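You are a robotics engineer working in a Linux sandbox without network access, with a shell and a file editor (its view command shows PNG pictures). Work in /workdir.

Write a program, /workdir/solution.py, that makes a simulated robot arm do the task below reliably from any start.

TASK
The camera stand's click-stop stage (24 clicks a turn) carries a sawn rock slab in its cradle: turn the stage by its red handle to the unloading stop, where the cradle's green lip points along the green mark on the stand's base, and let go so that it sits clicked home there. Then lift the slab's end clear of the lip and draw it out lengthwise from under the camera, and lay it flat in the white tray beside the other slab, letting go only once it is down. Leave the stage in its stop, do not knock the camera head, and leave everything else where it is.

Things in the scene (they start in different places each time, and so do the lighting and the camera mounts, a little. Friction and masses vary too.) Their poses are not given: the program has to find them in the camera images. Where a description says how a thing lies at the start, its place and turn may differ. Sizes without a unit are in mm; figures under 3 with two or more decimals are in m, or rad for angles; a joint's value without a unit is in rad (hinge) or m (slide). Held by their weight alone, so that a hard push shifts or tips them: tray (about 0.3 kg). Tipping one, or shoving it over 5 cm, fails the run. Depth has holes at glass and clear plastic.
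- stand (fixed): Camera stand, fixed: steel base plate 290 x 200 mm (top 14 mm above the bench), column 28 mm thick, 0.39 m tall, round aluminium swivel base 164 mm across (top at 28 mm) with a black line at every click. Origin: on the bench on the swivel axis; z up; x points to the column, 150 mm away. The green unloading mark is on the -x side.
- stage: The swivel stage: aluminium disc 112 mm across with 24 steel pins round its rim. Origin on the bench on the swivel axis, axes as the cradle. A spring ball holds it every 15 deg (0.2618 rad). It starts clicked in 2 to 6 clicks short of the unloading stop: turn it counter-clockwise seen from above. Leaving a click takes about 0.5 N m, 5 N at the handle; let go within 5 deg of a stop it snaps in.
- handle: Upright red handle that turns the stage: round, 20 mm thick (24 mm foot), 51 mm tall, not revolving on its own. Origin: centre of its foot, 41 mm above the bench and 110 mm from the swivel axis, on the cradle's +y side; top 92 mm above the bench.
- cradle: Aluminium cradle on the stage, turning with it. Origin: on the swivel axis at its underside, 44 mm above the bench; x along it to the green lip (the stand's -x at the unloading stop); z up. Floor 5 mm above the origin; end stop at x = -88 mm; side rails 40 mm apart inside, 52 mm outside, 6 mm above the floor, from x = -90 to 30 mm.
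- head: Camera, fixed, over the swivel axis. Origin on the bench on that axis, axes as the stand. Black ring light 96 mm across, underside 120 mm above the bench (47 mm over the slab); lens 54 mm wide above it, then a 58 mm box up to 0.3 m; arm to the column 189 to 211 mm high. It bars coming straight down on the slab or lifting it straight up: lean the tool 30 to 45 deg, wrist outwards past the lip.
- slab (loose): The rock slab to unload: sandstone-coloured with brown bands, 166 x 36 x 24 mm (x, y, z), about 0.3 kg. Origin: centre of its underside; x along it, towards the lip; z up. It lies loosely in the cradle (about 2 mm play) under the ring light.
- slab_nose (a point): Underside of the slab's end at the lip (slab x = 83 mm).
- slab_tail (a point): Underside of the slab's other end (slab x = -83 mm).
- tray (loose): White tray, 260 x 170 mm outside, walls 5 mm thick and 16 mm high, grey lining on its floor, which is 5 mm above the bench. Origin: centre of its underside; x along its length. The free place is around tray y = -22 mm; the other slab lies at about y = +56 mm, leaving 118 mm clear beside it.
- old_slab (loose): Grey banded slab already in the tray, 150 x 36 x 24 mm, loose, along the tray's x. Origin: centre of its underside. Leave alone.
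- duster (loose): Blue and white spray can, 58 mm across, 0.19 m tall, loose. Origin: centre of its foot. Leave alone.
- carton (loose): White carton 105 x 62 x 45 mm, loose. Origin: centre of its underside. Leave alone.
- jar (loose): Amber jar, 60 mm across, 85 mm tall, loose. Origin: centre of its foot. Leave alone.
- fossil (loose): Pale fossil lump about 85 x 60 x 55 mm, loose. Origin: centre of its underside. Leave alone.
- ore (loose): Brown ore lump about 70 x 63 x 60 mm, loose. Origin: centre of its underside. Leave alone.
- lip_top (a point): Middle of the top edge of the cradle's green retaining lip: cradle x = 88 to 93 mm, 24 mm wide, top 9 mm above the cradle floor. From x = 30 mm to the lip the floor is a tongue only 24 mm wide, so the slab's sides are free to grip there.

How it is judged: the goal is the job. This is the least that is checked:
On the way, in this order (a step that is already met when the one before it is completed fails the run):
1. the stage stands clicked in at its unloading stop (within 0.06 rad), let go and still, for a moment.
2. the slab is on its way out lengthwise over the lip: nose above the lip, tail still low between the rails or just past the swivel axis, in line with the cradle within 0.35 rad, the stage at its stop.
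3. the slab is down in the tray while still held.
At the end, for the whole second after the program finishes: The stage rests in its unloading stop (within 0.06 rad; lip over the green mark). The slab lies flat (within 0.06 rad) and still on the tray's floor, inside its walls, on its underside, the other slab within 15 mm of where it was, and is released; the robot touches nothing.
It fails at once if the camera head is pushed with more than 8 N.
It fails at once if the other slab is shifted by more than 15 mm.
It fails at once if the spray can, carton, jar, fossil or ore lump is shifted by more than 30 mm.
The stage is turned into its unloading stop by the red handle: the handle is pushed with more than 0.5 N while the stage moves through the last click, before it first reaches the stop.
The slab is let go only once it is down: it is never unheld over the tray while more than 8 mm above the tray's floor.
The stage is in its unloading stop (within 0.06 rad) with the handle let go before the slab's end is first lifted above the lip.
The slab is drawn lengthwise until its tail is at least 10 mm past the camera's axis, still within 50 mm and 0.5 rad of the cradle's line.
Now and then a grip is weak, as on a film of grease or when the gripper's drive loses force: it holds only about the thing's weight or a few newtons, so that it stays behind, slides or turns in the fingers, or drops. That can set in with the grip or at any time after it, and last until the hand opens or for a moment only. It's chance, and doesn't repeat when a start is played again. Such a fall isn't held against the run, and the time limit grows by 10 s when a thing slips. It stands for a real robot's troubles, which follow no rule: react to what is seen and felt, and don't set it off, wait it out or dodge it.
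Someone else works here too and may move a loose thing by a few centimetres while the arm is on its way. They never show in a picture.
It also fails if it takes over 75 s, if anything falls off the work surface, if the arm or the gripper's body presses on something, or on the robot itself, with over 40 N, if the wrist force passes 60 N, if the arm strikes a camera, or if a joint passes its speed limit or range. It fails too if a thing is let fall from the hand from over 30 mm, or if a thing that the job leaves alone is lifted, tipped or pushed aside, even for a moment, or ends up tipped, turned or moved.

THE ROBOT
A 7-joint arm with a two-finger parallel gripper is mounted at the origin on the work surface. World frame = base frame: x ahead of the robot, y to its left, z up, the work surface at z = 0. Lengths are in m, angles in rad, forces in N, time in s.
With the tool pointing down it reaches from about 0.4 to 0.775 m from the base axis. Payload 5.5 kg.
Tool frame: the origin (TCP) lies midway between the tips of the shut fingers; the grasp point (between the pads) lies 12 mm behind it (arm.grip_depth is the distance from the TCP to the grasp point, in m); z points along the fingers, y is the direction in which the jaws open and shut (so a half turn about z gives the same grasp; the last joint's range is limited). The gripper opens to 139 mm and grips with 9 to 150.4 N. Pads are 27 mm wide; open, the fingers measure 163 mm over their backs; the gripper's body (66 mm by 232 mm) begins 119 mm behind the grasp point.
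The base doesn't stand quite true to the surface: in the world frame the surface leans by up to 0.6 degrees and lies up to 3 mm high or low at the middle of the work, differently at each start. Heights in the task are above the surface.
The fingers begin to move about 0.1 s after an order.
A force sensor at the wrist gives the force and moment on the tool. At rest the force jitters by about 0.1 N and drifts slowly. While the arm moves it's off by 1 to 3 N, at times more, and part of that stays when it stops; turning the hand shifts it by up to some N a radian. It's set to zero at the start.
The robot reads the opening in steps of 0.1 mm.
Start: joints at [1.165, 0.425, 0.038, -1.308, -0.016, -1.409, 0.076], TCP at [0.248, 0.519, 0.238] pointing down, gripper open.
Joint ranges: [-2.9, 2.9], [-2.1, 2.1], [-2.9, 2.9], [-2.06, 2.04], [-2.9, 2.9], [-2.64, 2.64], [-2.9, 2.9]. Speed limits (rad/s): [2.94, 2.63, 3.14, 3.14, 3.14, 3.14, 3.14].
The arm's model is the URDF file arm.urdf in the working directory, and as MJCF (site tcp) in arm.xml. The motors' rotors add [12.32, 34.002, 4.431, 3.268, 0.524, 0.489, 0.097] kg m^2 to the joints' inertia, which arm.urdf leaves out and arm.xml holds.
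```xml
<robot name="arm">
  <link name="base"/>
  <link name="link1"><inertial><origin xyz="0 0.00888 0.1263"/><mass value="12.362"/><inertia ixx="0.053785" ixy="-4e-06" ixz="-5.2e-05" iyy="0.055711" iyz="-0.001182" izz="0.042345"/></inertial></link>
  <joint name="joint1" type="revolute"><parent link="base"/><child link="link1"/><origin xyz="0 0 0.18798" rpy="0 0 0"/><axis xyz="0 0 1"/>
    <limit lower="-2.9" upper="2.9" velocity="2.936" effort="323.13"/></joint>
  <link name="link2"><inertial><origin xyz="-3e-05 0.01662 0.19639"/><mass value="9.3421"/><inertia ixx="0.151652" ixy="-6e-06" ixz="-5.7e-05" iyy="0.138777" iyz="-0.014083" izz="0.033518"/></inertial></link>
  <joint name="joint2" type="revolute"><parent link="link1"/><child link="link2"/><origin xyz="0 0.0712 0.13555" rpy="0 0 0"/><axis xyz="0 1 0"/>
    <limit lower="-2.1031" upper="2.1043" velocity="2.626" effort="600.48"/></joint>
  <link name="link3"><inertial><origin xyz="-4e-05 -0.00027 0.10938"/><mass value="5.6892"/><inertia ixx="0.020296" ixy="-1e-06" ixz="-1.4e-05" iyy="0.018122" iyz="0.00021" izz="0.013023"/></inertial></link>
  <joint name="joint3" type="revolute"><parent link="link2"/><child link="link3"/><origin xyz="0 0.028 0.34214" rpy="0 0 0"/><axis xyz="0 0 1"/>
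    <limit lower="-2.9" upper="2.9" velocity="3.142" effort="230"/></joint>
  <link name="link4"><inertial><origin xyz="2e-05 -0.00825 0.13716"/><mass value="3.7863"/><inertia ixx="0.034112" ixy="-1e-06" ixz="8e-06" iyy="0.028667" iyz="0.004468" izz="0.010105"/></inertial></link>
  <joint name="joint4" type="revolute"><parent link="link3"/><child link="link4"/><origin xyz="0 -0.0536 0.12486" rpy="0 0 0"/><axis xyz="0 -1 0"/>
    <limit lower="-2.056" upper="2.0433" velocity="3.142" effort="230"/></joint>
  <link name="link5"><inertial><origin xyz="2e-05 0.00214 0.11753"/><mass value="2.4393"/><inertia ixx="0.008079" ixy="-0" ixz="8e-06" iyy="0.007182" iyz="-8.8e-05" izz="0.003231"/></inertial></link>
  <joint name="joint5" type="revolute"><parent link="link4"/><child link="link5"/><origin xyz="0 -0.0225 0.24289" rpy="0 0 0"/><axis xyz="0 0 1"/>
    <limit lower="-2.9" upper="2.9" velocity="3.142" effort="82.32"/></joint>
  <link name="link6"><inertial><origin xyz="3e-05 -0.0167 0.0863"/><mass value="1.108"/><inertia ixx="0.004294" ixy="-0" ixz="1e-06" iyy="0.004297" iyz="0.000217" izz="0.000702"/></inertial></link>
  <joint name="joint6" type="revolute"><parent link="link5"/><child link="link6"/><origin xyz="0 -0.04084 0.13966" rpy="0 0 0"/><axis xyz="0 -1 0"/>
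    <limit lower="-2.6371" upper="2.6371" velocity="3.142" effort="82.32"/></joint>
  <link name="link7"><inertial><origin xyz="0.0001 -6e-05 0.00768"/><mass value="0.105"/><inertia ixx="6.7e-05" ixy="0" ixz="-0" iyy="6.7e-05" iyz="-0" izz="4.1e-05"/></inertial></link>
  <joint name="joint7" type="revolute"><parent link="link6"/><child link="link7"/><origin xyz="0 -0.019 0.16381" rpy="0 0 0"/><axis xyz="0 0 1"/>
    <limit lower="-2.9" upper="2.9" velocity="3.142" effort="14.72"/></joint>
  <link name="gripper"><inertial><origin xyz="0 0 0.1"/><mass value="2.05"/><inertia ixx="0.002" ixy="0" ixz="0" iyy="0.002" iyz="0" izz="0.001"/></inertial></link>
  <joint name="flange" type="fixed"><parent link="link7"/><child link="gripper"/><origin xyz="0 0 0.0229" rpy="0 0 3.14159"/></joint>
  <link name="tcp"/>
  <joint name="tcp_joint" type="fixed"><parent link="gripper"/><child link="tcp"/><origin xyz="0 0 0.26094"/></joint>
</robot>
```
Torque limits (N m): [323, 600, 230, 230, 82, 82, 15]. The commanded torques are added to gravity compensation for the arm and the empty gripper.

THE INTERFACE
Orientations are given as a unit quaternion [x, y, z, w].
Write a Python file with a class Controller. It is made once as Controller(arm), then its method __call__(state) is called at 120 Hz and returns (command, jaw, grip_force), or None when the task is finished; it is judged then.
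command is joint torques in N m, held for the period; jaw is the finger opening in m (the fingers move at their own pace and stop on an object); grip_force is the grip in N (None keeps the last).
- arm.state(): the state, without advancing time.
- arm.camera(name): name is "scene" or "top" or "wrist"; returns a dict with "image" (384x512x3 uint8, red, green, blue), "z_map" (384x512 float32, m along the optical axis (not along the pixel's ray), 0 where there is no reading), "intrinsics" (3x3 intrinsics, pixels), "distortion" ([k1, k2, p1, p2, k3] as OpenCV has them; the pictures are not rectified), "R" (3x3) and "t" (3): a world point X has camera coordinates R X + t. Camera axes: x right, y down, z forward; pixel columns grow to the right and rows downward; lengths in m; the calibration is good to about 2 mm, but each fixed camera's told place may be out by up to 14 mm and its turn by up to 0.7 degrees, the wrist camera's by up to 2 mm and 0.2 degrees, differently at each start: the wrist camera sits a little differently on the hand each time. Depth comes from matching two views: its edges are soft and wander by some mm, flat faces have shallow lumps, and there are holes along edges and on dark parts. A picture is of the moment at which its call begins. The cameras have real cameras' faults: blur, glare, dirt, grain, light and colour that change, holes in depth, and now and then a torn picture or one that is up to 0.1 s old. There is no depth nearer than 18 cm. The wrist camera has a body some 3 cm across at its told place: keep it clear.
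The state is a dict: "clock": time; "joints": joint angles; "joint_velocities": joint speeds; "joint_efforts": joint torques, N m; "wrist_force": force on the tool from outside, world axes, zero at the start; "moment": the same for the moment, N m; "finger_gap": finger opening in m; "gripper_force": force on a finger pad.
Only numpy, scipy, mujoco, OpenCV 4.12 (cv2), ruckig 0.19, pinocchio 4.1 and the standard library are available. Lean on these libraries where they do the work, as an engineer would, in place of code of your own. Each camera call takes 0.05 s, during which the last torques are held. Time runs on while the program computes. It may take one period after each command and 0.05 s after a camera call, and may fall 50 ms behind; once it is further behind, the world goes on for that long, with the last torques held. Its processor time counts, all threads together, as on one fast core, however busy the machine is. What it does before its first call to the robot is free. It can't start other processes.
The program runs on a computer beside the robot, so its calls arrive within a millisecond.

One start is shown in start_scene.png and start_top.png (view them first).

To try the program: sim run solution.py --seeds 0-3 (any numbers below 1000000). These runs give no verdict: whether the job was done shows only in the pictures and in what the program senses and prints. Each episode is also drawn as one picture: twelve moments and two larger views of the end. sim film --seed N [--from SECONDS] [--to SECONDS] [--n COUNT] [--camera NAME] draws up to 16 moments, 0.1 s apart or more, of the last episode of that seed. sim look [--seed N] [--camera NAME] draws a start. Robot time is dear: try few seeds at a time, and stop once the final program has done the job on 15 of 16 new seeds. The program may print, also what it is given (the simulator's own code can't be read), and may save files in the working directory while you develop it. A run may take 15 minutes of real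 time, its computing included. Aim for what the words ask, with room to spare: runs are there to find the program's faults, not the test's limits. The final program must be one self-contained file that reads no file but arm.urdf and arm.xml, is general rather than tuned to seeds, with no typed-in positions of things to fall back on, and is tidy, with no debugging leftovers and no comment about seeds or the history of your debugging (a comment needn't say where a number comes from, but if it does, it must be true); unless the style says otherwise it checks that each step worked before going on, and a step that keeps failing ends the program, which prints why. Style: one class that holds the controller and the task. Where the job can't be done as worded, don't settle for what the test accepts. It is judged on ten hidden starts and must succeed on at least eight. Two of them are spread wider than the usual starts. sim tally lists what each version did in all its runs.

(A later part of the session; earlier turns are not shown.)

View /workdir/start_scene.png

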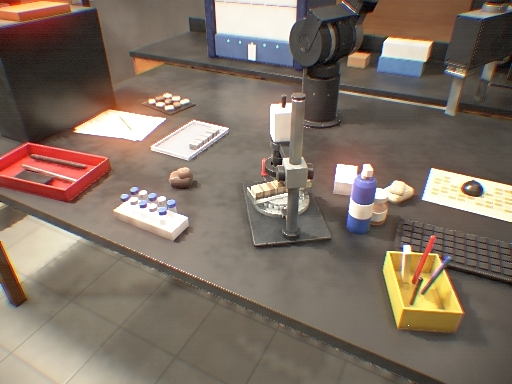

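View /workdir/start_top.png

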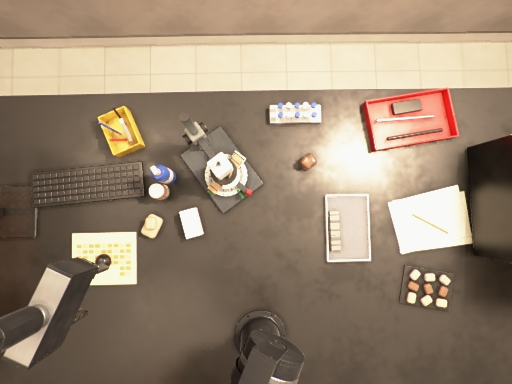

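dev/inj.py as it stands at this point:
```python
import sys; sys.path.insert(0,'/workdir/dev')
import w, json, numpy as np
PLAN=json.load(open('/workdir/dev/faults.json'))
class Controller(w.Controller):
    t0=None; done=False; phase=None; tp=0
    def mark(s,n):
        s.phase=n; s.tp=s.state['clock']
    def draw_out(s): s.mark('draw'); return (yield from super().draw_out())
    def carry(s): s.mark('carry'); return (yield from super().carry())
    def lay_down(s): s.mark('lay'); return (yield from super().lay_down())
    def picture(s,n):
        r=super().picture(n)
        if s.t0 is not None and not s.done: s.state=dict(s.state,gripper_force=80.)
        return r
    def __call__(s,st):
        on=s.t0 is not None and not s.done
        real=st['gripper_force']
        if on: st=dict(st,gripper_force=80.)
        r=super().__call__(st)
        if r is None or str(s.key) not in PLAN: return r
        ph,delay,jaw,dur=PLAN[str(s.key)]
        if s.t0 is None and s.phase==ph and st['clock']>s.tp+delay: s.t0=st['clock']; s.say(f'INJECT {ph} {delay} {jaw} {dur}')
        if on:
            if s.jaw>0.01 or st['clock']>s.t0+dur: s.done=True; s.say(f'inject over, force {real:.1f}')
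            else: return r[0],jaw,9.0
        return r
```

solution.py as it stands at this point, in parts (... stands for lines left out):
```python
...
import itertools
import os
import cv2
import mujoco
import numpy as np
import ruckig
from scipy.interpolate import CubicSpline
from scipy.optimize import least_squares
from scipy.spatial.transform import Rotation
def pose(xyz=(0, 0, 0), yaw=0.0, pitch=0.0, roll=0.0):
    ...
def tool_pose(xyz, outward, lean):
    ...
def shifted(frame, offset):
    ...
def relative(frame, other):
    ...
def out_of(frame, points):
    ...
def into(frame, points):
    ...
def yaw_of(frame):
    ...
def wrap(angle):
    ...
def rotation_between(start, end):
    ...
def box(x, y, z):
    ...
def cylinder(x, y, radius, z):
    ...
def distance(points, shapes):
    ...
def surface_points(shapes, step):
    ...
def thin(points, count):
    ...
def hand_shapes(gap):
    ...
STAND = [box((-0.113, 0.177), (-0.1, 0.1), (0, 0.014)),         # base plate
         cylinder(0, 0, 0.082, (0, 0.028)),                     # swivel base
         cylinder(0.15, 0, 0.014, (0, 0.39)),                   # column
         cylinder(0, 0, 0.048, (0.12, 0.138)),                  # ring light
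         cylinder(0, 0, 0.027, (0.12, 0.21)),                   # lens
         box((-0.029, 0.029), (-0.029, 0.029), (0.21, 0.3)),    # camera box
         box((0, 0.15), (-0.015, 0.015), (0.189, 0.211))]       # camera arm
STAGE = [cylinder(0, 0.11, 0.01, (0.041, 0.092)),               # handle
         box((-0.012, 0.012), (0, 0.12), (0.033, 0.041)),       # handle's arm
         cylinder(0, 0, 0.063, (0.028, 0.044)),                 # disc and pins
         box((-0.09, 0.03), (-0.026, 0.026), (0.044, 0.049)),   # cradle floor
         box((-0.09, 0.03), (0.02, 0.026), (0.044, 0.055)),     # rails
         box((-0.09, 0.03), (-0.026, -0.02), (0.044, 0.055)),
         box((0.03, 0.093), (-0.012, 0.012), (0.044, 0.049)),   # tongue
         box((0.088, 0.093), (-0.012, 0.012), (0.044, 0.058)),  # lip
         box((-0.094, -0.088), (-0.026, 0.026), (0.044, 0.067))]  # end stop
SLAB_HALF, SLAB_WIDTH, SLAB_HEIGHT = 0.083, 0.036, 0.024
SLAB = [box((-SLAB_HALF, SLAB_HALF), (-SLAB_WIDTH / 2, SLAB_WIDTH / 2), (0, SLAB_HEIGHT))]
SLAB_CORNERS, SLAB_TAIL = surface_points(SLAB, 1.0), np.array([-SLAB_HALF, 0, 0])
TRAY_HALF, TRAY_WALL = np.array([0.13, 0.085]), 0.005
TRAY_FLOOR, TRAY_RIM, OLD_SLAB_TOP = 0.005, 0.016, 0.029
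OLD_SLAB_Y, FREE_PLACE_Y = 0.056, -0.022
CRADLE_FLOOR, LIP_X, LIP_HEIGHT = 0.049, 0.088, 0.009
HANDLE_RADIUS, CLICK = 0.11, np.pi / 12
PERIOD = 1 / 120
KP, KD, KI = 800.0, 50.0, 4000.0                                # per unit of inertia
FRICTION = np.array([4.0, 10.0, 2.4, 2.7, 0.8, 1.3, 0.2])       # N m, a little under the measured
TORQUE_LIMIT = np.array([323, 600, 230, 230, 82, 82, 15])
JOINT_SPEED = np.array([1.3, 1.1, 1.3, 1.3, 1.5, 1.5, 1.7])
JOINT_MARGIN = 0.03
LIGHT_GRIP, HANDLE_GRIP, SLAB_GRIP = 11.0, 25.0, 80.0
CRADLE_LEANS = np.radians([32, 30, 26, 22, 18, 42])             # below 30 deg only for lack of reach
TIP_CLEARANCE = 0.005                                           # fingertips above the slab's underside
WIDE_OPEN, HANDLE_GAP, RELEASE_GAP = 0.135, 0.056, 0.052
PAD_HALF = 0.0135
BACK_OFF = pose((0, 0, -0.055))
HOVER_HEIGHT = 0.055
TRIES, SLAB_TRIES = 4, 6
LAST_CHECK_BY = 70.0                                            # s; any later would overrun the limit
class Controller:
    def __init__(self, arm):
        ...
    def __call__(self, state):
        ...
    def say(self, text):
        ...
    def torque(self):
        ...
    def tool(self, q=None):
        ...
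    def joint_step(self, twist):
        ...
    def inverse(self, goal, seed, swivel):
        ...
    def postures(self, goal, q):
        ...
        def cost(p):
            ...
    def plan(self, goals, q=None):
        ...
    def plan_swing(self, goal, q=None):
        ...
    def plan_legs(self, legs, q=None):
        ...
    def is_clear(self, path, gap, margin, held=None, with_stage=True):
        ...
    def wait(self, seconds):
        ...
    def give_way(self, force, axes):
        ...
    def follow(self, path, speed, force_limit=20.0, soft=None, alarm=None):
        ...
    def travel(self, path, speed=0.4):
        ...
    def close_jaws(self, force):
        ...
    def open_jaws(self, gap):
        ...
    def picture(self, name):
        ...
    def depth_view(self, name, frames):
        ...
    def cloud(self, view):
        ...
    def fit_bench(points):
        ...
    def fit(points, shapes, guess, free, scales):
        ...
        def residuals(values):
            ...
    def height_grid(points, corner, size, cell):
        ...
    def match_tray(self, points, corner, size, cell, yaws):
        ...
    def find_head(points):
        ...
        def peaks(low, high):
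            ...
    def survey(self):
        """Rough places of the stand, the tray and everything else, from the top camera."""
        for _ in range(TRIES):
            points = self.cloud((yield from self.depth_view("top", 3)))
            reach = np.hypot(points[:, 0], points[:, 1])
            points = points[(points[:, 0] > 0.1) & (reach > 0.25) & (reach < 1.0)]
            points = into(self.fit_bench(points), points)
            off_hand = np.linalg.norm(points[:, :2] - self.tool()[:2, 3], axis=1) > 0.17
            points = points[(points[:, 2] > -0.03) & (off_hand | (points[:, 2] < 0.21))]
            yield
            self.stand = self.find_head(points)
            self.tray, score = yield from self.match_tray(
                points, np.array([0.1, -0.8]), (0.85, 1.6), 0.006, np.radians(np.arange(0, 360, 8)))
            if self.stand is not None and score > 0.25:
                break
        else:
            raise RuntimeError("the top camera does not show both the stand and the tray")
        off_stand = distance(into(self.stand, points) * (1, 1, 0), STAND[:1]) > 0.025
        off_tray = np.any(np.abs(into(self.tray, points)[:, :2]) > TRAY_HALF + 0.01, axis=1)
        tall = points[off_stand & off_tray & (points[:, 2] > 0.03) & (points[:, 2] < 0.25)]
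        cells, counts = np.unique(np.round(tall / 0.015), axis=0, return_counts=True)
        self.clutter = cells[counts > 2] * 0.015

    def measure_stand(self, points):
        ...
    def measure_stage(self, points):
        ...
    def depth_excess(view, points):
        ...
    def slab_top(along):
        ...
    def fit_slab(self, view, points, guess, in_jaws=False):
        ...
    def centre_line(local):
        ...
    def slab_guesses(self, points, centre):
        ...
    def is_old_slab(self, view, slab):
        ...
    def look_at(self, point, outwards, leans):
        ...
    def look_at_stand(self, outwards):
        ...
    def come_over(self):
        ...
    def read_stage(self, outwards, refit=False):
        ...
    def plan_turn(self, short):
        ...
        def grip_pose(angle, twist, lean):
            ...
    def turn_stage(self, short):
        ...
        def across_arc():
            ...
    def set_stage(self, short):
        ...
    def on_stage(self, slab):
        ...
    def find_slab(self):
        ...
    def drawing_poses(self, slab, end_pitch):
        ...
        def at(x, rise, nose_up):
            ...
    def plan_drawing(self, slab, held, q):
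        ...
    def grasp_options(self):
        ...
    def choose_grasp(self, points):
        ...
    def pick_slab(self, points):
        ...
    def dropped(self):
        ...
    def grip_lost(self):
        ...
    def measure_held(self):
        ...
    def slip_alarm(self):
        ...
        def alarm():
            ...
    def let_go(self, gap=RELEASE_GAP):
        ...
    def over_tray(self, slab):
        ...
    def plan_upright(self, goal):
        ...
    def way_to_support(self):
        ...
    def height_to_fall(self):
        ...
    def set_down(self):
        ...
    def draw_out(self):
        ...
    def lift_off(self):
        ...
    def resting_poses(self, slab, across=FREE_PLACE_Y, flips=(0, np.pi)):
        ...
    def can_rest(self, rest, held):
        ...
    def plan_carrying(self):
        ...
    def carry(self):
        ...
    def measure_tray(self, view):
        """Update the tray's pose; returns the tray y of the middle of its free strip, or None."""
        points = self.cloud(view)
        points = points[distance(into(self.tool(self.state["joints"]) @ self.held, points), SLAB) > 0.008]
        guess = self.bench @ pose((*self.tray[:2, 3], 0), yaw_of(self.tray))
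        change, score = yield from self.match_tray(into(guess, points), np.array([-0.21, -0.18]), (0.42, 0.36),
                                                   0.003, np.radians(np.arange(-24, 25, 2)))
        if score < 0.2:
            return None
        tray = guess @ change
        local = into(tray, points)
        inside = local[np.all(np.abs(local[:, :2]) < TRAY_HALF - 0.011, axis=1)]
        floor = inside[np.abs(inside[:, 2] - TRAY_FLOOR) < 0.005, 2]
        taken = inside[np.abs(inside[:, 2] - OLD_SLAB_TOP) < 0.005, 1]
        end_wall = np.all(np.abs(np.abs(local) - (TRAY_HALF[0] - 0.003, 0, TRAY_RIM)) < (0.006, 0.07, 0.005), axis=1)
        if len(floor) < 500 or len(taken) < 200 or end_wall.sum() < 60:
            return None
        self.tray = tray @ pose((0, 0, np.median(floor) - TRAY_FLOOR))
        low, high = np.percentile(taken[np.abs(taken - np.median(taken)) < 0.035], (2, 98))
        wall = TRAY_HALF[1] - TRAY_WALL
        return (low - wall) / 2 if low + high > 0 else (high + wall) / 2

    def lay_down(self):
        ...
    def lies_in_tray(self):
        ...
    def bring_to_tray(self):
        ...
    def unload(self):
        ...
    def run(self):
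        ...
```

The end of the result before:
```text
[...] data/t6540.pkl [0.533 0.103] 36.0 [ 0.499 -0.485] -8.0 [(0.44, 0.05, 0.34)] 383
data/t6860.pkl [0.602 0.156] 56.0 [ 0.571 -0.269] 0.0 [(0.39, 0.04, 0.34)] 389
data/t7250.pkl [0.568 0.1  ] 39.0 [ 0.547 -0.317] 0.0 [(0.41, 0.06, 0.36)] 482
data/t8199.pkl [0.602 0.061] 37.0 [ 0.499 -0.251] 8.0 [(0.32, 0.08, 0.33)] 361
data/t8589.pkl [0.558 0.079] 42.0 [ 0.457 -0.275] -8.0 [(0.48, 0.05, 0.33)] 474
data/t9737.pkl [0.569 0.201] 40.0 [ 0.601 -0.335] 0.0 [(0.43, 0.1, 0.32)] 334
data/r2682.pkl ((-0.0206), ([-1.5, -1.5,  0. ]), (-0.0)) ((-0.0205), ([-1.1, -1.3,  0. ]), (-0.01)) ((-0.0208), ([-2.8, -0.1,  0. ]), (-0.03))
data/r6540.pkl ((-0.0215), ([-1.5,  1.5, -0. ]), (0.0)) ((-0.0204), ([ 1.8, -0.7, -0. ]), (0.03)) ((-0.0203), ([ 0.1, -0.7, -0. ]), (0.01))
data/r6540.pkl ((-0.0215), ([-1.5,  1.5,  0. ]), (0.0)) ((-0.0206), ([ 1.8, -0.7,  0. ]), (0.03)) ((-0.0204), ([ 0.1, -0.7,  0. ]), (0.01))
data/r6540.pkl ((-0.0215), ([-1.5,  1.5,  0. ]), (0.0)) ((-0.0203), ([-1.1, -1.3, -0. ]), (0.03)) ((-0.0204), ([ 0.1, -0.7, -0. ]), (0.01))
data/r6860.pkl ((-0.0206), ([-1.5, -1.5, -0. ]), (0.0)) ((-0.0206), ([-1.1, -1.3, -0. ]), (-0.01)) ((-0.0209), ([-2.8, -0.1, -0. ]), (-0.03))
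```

```bash
cd /workdir; sed -i 's/score > 0.25:/score > 0.17:/; s/if score < 0.2:/if score < 0.12:/' solution.py
python - <<'E'
t=open('dev/inj.py').read()
t=t.replace("def carry(s): s.mark('carry');","def carry(s):\n        if s.key in (895,6540) and s.phase=='draw' and not hasattr(s,'sh'): s.sh=1; s.tray=w.S.shifted(s.tray,(-.04,.025,0) if s.key==895 else (.04,-.03,0))\n        s.mark('carry');")
open('dev/inj.py','w').write(t)
E
echo '{"6540":["draw",3.0,0.0,99],"895":["lay",1.3,0.0,99],"3226":["carry",0.9,0.0,99],"9737":["draw",3.0,0.045,0.4]}' > dev/faults.json
for s in 0 4-5 7; do sim run dev/inj.py --seeds $s > o$s.log & done; wait; cat o0.log o4-5.log o7.log | awk '/^seed/||/peaks/||/turning/{print;if(/^seed/)p=0;next} /grip/{p=1} p'
```

```text
seed 0: ran (45.77 s, 0.58 s of it while the program computed)
  peaks (forces smoothed over 0.04 s; joint_speed as a share of its limit): {'wrist_N': 9.51, 'joint_speed': 0.54}
      4.9 s  turning the stage by 3.0 clicks
     16.0 s  gripped the slab
     16.9 s  follow v=0.04 ok=True dF=4.0 err=0.0028 gap=0.0356 gf=80
     18.0 s  follow v=0.1 ok=True dF=2.4 err=0.0012 gap=0.0356 gf=80
     18.3 s  slab sup=0.70 rel guess [-0.   0.  -1.6] ypr [-0.    -0.026  0.   ]
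     19.0 s  INJECT draw 3.0 0.0 99
     19.7 s  follow v=0.1 ok=True dF=2.7 err=0.0016 gap=0.0359 gf=80
     20.0 s  slab sup=0.96 rel guess [ 3.   0.  -0.2] ypr [ 0.     0.003 -0.   ]
     20.0 s  the slab slipped, or its way is barred: putting it down to grip it afresh
     20.3 s  slab sup=0.96 rel guess [ 0.  0. -0.] ypr [-0.     0.002 -0.   ]
     22.0 s  follow v=0.08 ok=True dF=10.5 err=0.0019 gap=0.0359 gf=80
     22.9 s  follow v=0.035 ok=True dF=4.7 err=0.0010 gap=0.0359 gf=80
     22.9 s  release at [-89.4 543.5  46.2] ypr [-2.37  -0.238 -0.007]
     22.9 s  inject over, force 9.0
     24.1 s  follow v=0.17 ok=True dF=2.6 err=0.0008 gap=0.0520 gf=0
     25.6 s  slab sup=0.73 rel guess [-3.1 -1.1 10.3] ypr [ 0.003  0.164 -0.001]
     25.6 s  slab sup=0.72 rel guess [-30.   -1.6  -1. ] ypr [ 0.011 -0.023 -0.011]
     25.6 s  slab sup=0.56 rel guess [-29.9 -12.3  -0.5] ypr [-0.062 -0.039  0.001]
     25.6 s  in tray [-86.3 547.9  55.4] ypr [-2.368 -0.074 -0.008]
     27.1 s  slab sup=0.42 rel guess [ 0.  -0.  -0.2] ypr [-0.002 -0.     0.003]
     28.2 s  follow v=0.09 ok=True dF=1.7 err=0.0011 gap=0.0600 gf=0
     28.8 s  closed 0.0356 moved [-0.  0. -0.]
     29.1 s  slab sup=0.28 rel guess [-0.  -0.  -0.3] ypr [-0.    -0.049  0.   ]
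     29.1 s  gripped the slab
     29.8 s  follow v=0.04 ok=True dF=5.3 err=0.0017 gap=0.0356 gf=80
     30.4 s  follow v=0.1 ok=True dF=1.6 err=0.0008 gap=0.0356 gf=80
     30.7 s  slab sup=0.35 rel guess [ 0. -0.  0.] ypr [ 0.     0.002 -0.   ]
     32.1 s  follow v=0.1 ok=True dF=2.8 err=0.0007 gap=0.0356 gf=80
     32.4 s  slab sup=0.64 rel guess [ 1. -0. -0.] ypr [ 0.    -0.002  0.   ]
     35.6 s  follow v=0.22 ok=True dF=4.8 err=0.0013 gap=0.0356 gf=80
     35.9 s  slab sup=0.64 rel guess [ 0.   0.  -0.1] ypr [0.    0.001 0.   ]
     36.1 s  tray 0.19 [-40.5  28.5   0. ] ypr [0. 0. 0.]
     36.1 s  across -0.02144489219579741 [ 493.2 -481.7   -0.3] ypr [-0.14   0.003  0.006]
     37.1 s  follow v=0.15 ok=True dF=2.9 err=0.0015 gap=0.0356 gf=80
     38.1 s  follow v=0.06 ok=True dF=1.3 err=0.0007 gap=0.0356 gf=80
     39.4 s  follow v=0.006 ok=False dF=14.2 err=0.0011 gap=0.0356 gf=80
     39.4 s  release at [  0.5 -21.5   4. ] ypr [ 3.141  0.001 -0.   ]
     40.6 s  follow v=0.17 ok=True dF=1.9 err=0.0018 gap=0.0520 gf=0
     42.4 s  slab sup=0.96 rel guess [-1.  -1.8  0.1] ypr [ 0.002  0.005 -0.007]
     42.4 s  in tray [  1.5 -19.7   4.1] ypr [-3.14   0.006 -0.008]
     42.4 s  the slab lies in the tray
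     44.5 s  stage -0.01
     44.5 s  the stage is in its unloading stop
     44.5 s  saved r6540
seed 0 drawn, picture: /workdir/pics/film_29_0.png
seed 4: ran (33.42 s, 0.53 s of it while the program computed)
  peaks (forces smoothed over 0.04 s; joint_speed as a share of its limit): {'wrist_N': 14.3, 'joint_speed': 0.54}
      4.8 s  turning the stage by 6.0 clicks
     17.1 s  gripped the slab
     18.0 s  follow v=0.04 ok=True dF=3.9 err=0.0019 gap=0.0356 gf=80
     19.1 s  follow v=0.1 ok=True dF=2.0 err=0.0007 gap=0.0356 gf=80
     19.4 s  slab sup=0.69 rel guess [-1.  -0.  -0.2] ypr [ 0.    -0.004  0.   ]
     20.8 s  follow v=0.1 ok=True dF=2.0 err=0.0011 gap=0.0356 gf=80
     21.1 s  slab sup=0.93 rel guess [ 2. -0.  0.] ypr [0. 0. 0.]
     23.5 s  follow v=0.22 ok=True dF=3.9 err=0.0017 gap=0.0356 gf=80
     23.8 s  slab sup=0.93 rel guess [ 0.  0. -0.] ypr [ 0.    -0.001 -0.   ]
     24.0 s  tray 0.56 [ 46.5 -19.5   0. ] ypr [0.07 0.   0.  ]
     24.0 s  across -0.019397372132553232 [ 484.4 -389.     2.8] ypr [-0.07   0.006 -0.002]
     24.8 s  INJECT lay 1.3 0.0 99
     24.8 s  follow v=0.15 ok=True dF=2.3 err=0.0024 gap=0.0360 gf=80
     25.9 s  follow v=0.06 ok=True dF=3.6 err=0.0010 gap=0.0359 gf=80
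     27.0 s  follow v=0.006 ok=False dF=18.2 err=0.0010 gap=0.0359 gf=80
     27.0 s  release at [  0.3 -19.6   5.4] ypr [3.141 0.001 0.   ]
     27.0 s  inject over, force 9.0
     28.1 s  follow v=0.17 ok=True dF=2.2 err=0.0020 gap=0.0520 gf=0
     30.1 s  slab sup=0.96 rel guess [ 0.  -0.3 -1.7] ypr [ 0.001 -0.     0.002]
     30.1 s  in tray [  0.3 -19.3   3.6] ypr [-3.141  0.001  0.002]
     30.1 s  the slab lies in the tray
     32.1 s  stage -0.02
     32.1 s  the stage is in its unloading stop
     32.1 s  saved r895
seed 5: ran (49.06 s, 0.85 s of it while the program computed)
  peaks (forces smoothed over 0.04 s; joint_speed as a share of its limit): {'wrist_N': 29.12, 'joint_speed': 0.55}
      4.9 s  turning the stage by 6.0 clicks
     16.9 s  gripped the slab
     17.7 s  follow v=0.04 ok=True dF=3.5 err=0.0018 gap=0.0356 gf=80
     18.9 s  follow v=0.1 ok=True dF=2.7 err=0.0013 gap=0.0356 gf=80
     19.2 s  slab sup=0.68 rel guess [-0.  -0.  -0.1] ypr [-0. -0. -0.]
     20.6 s  follow v=0.1 ok=True dF=2.9 err=0.0012 gap=0.0356 gf=80
     20.8 s  slab sup=0.93 rel guess [-0.  0.  0.] ypr [-0.    -0.001 -0.   ]
     21.8 s  INJECT carry 0.9 0.0 99
     22.2 s  follow v=0.22 ok=False dF=5.3 err=0.0014 gap=0.0359 gf=80
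     22.2 s  the slab slipped, or its way is barred: putting it down to grip it afresh
     22.4 s  slab sup=0.95 rel guess [-1.  -0.   0.3] ypr [-0.     0.016  0.   ]
     24.9 s  follow v=0.08 ok=True dF=5.0 err=0.0012 gap=0.0360 gf=80
     25.9 s  follow v=0.035 ok=False dF=8.5 err=0.0013 gap=0.0359 gf=80
     26.7 s  follow v=0.025 ok=False dF=7.0 err=0.0018 gap=0.0359 gf=80
     27.0 s  release at [ 88.9 164.8  30.3] ypr [-2.64  -0.482 -0.001]
     27.0 s  inject over, force 9.0
     28.1 s  follow v=0.17 ok=True dF=2.0 err=0.0025 gap=0.0520 gf=0
     30.2 s  slab sup=0.96 rel guess [-1.9  0.5 -3.1] ypr [-0.025  0.488 -0.017]
     30.2 s  in tray [ 89.3 164.5  26.7] ypr [-2.663  0.007 -0.006]
     31.7 s  slab sup=0.68 rel guess [ 0.  -1.9 -1. ] ypr [ 0.002 -0.003 -0.005]
     32.8 s  follow v=0.09 ok=True dF=2.0 err=0.0010 gap=0.0600 gf=0
     33.4 s  closed 0.0357 moved [-0.   0.  -0.2]
     33.7 s  slab sup=0.56 rel guess [-0.  -0.  -0.2] ypr [-0.     0.025 -0.   ]
     33.7 s  gripped the slab
     34.4 s  follow v=0.12 ok=True dF=1.7 err=0.0015 gap=0.0357 gf=80
     34.7 s  slab sup=0.56 rel guess [ 0. -0. -0.] ypr [-0.     0.002  0.   ]
     36.2 s  follow v=0.22 ok=True dF=3.2 err=0.0011 gap=0.0357 gf=80
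     36.5 s  slab sup=0.56 rel guess [-0. -0.  0.] ypr [ 0.  0. -0.]
     36.8 s  tray 0.24 [58.5 85.5  0. ] ypr [0.419 0.    0.   ]
     36.8 s  across None [ 392.9 -234.4   -0.4] ypr [0.14 0.   0.  ]
     37.5 s  follow v=0.12 ok=True dF=2.1 err=0.0011 gap=0.0357 gf=80
     37.8 s  slab sup=0.56 rel guess [0. 0. 0.] ypr [-0.  0.  0.]
     38.0 s  tray 0.27 [76.5 94.5  0. ] ypr [0.419 0.    0.   ]
     38.0 s  across None [ 392.9 -234.4   -0.4] ypr [0.14 0.   0.  ]
     38.8 s  follow v=0.12 ok=True dF=1.7 err=0.0008 gap=0.0357 gf=80
     39.1 s  slab sup=0.56 rel guess [-0. -0.  0.] ypr [-0.    -0.001  0.   ]
     39.3 s  tray 0.29 [76.5 94.5  0. ] ypr [0.419 0.    0.   ]
     39.3 s  across -0.021616913308789194 [ 455.5 -130.2   -3.5] ypr [ 0.558 -0.004  0.009]
     40.6 s  follow v=0.15 ok=True dF=2.7 err=0.0017 gap=0.0357 gf=80
     41.7 s  follow v=0.06 ok=True dF=1.4 err=0.0006 gap=0.0357 gf=80
     42.9 s  follow v=0.006 ok=False dF=33.7 err=0.0009 gap=0.0357 gf=80
     42.9 s  release at [  0.  -21.6   4.2] ypr [-3.141 -0.    -0.   ]
     44.1 s  follow v=0.17 ok=True dF=2.6 err=0.0021 gap=0.0520 gf=0
     45.6 s  slab sup=0.96 rel guess [-0.   1.4  1.1] ypr [-0.002  0.001  0.001]
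     45.6 s  in tray [  0.  -23.    5.2] ypr [3.14  0.001 0.001]
     45.6 s  the slab lies in the tray
     47.8 s  stage -0.02
     47.8 s  the stage is in its unloading stop
     47.8 s  saved r3226
seed 4 drawn, picture: /workdir/pics/film_32_4.png
seed 5 drawn, picture: /workdir/pics/film_32_5.png
seed 7: ran (39.53 s, 0.52 s of it while the program computed)
  peaks (forces smoothed over 0.04 s; joint_speed as a share of its limit): {'wrist_N': 15.12, 'joint_speed': 0.54}
      4.7 s  turning the stage by 2.0 clicks
     15.5 s  gripped the slab
     16.4 s  follow v=0.04 ok=True dF=3.9 err=0.0018 gap=0.0356 gf=80
     17.6 s  follow v=0.1 ok=True dF=2.1 err=0.0013 gap=0.0356 gf=80
     17.8 s  slab sup=0.70 rel guess [-0.   0.  -0.1] ypr [-0.    -0.002  0.   ]
     18.6 s  INJECT draw 3.0 0.045 0.4
     18.8 s  follow v=0.1 ok=False dF=4.8 err=0.0016 gap=0.0447 gf=80
     18.8 s  the slab slipped, or its way is barred: putting it down to grip it afresh
     18.8 s  release at [-135.1  448.6   77.8] ypr [-2.44  -0.174 -0.002]
     18.8 s  inject over, force 0.0
     19.9 s  follow v=0.17 ok=True dF=1.9 err=0.0013 gap=0.0520 gf=0
     21.5 s  slab sup=0.00 rel guess [-0. -0. -0.] ypr [ 0.  0. -0.]
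     21.5 s  slab sup=0.96 rel guess [-0.  -0.7 -0.3] ypr [-0.003 -0.     0.004]
     21.5 s  slab sup=0.33 rel guess [-31.    5.3   0.1] ypr [ 0.01   0.008 -0.003]
     23.1 s  slab sup=0.72 rel guess [-0.  -1.1 -0.8] ypr [ 0.002 -0.    -0.009]
     24.2 s  follow v=0.09 ok=True dF=1.7 err=0.0015 gap=0.0600 gf=0
     24.8 s  closed 0.0356 moved [-0.  0. -0.]
     25.1 s  slab sup=0.58 rel guess [-0.  0. -0.] ypr [ 0.    -0.002  0.   ]
     25.1 s  gripped the slab
     27.1 s  follow v=0.04 ok=True dF=5.2 err=0.0017 gap=0.0356 gf=80
     27.4 s  slab sup=0.58 rel guess [-0. -0. -0.] ypr [ 0. -0.  0.]
     30.2 s  follow v=0.22 ok=True dF=3.7 err=0.0014 gap=0.0356 gf=80
     30.4 s  slab sup=0.58 rel guess [ 0.   0.  -0.1] ypr [ 0.  0. -0.]
     30.7 s  tray 0.33 [-7.5 -1.5  0. ] ypr [0.035 0.    0.   ]
     30.7 s  across -0.020053865301847187 [ 597.6 -328.6   -1.5] ypr [ 0.035 -0.005  0.007]
     31.4 s  follow v=0.15 ok=True dF=2.1 err=0.0015 gap=0.0356 gf=80
     32.5 s  follow v=0.06 ok=True dF=1.6 err=0.0007 gap=0.0356 gf=80
     33.7 s  follow v=0.006 ok=False dF=18.1 err=0.0009 gap=0.0356 gf=80
     33.7 s  release at [  0.  -20.    4.4] ypr [-3.141 -0.     0.   ]
     34.9 s  follow v=0.17 ok=True dF=2.3 err=0.0022 gap=0.0520 gf=0
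     36.3 s  slab sup=0.96 rel guess [-0.  -1.4  0.6] ypr [ 0.001 -0.    -0.003]
     36.3 s  in tray [  0.  -18.7   4.9] ypr [-3.14  -0.001 -0.003]
     36.3 s  the slab lies in the tray
     38.2 s  stage -0.01
     38.2 s  the stage is in its unloading stop
     38.2 s  saved r9737
seed 7 drawn, picture: /workdir/pics/film_31_7.png
```

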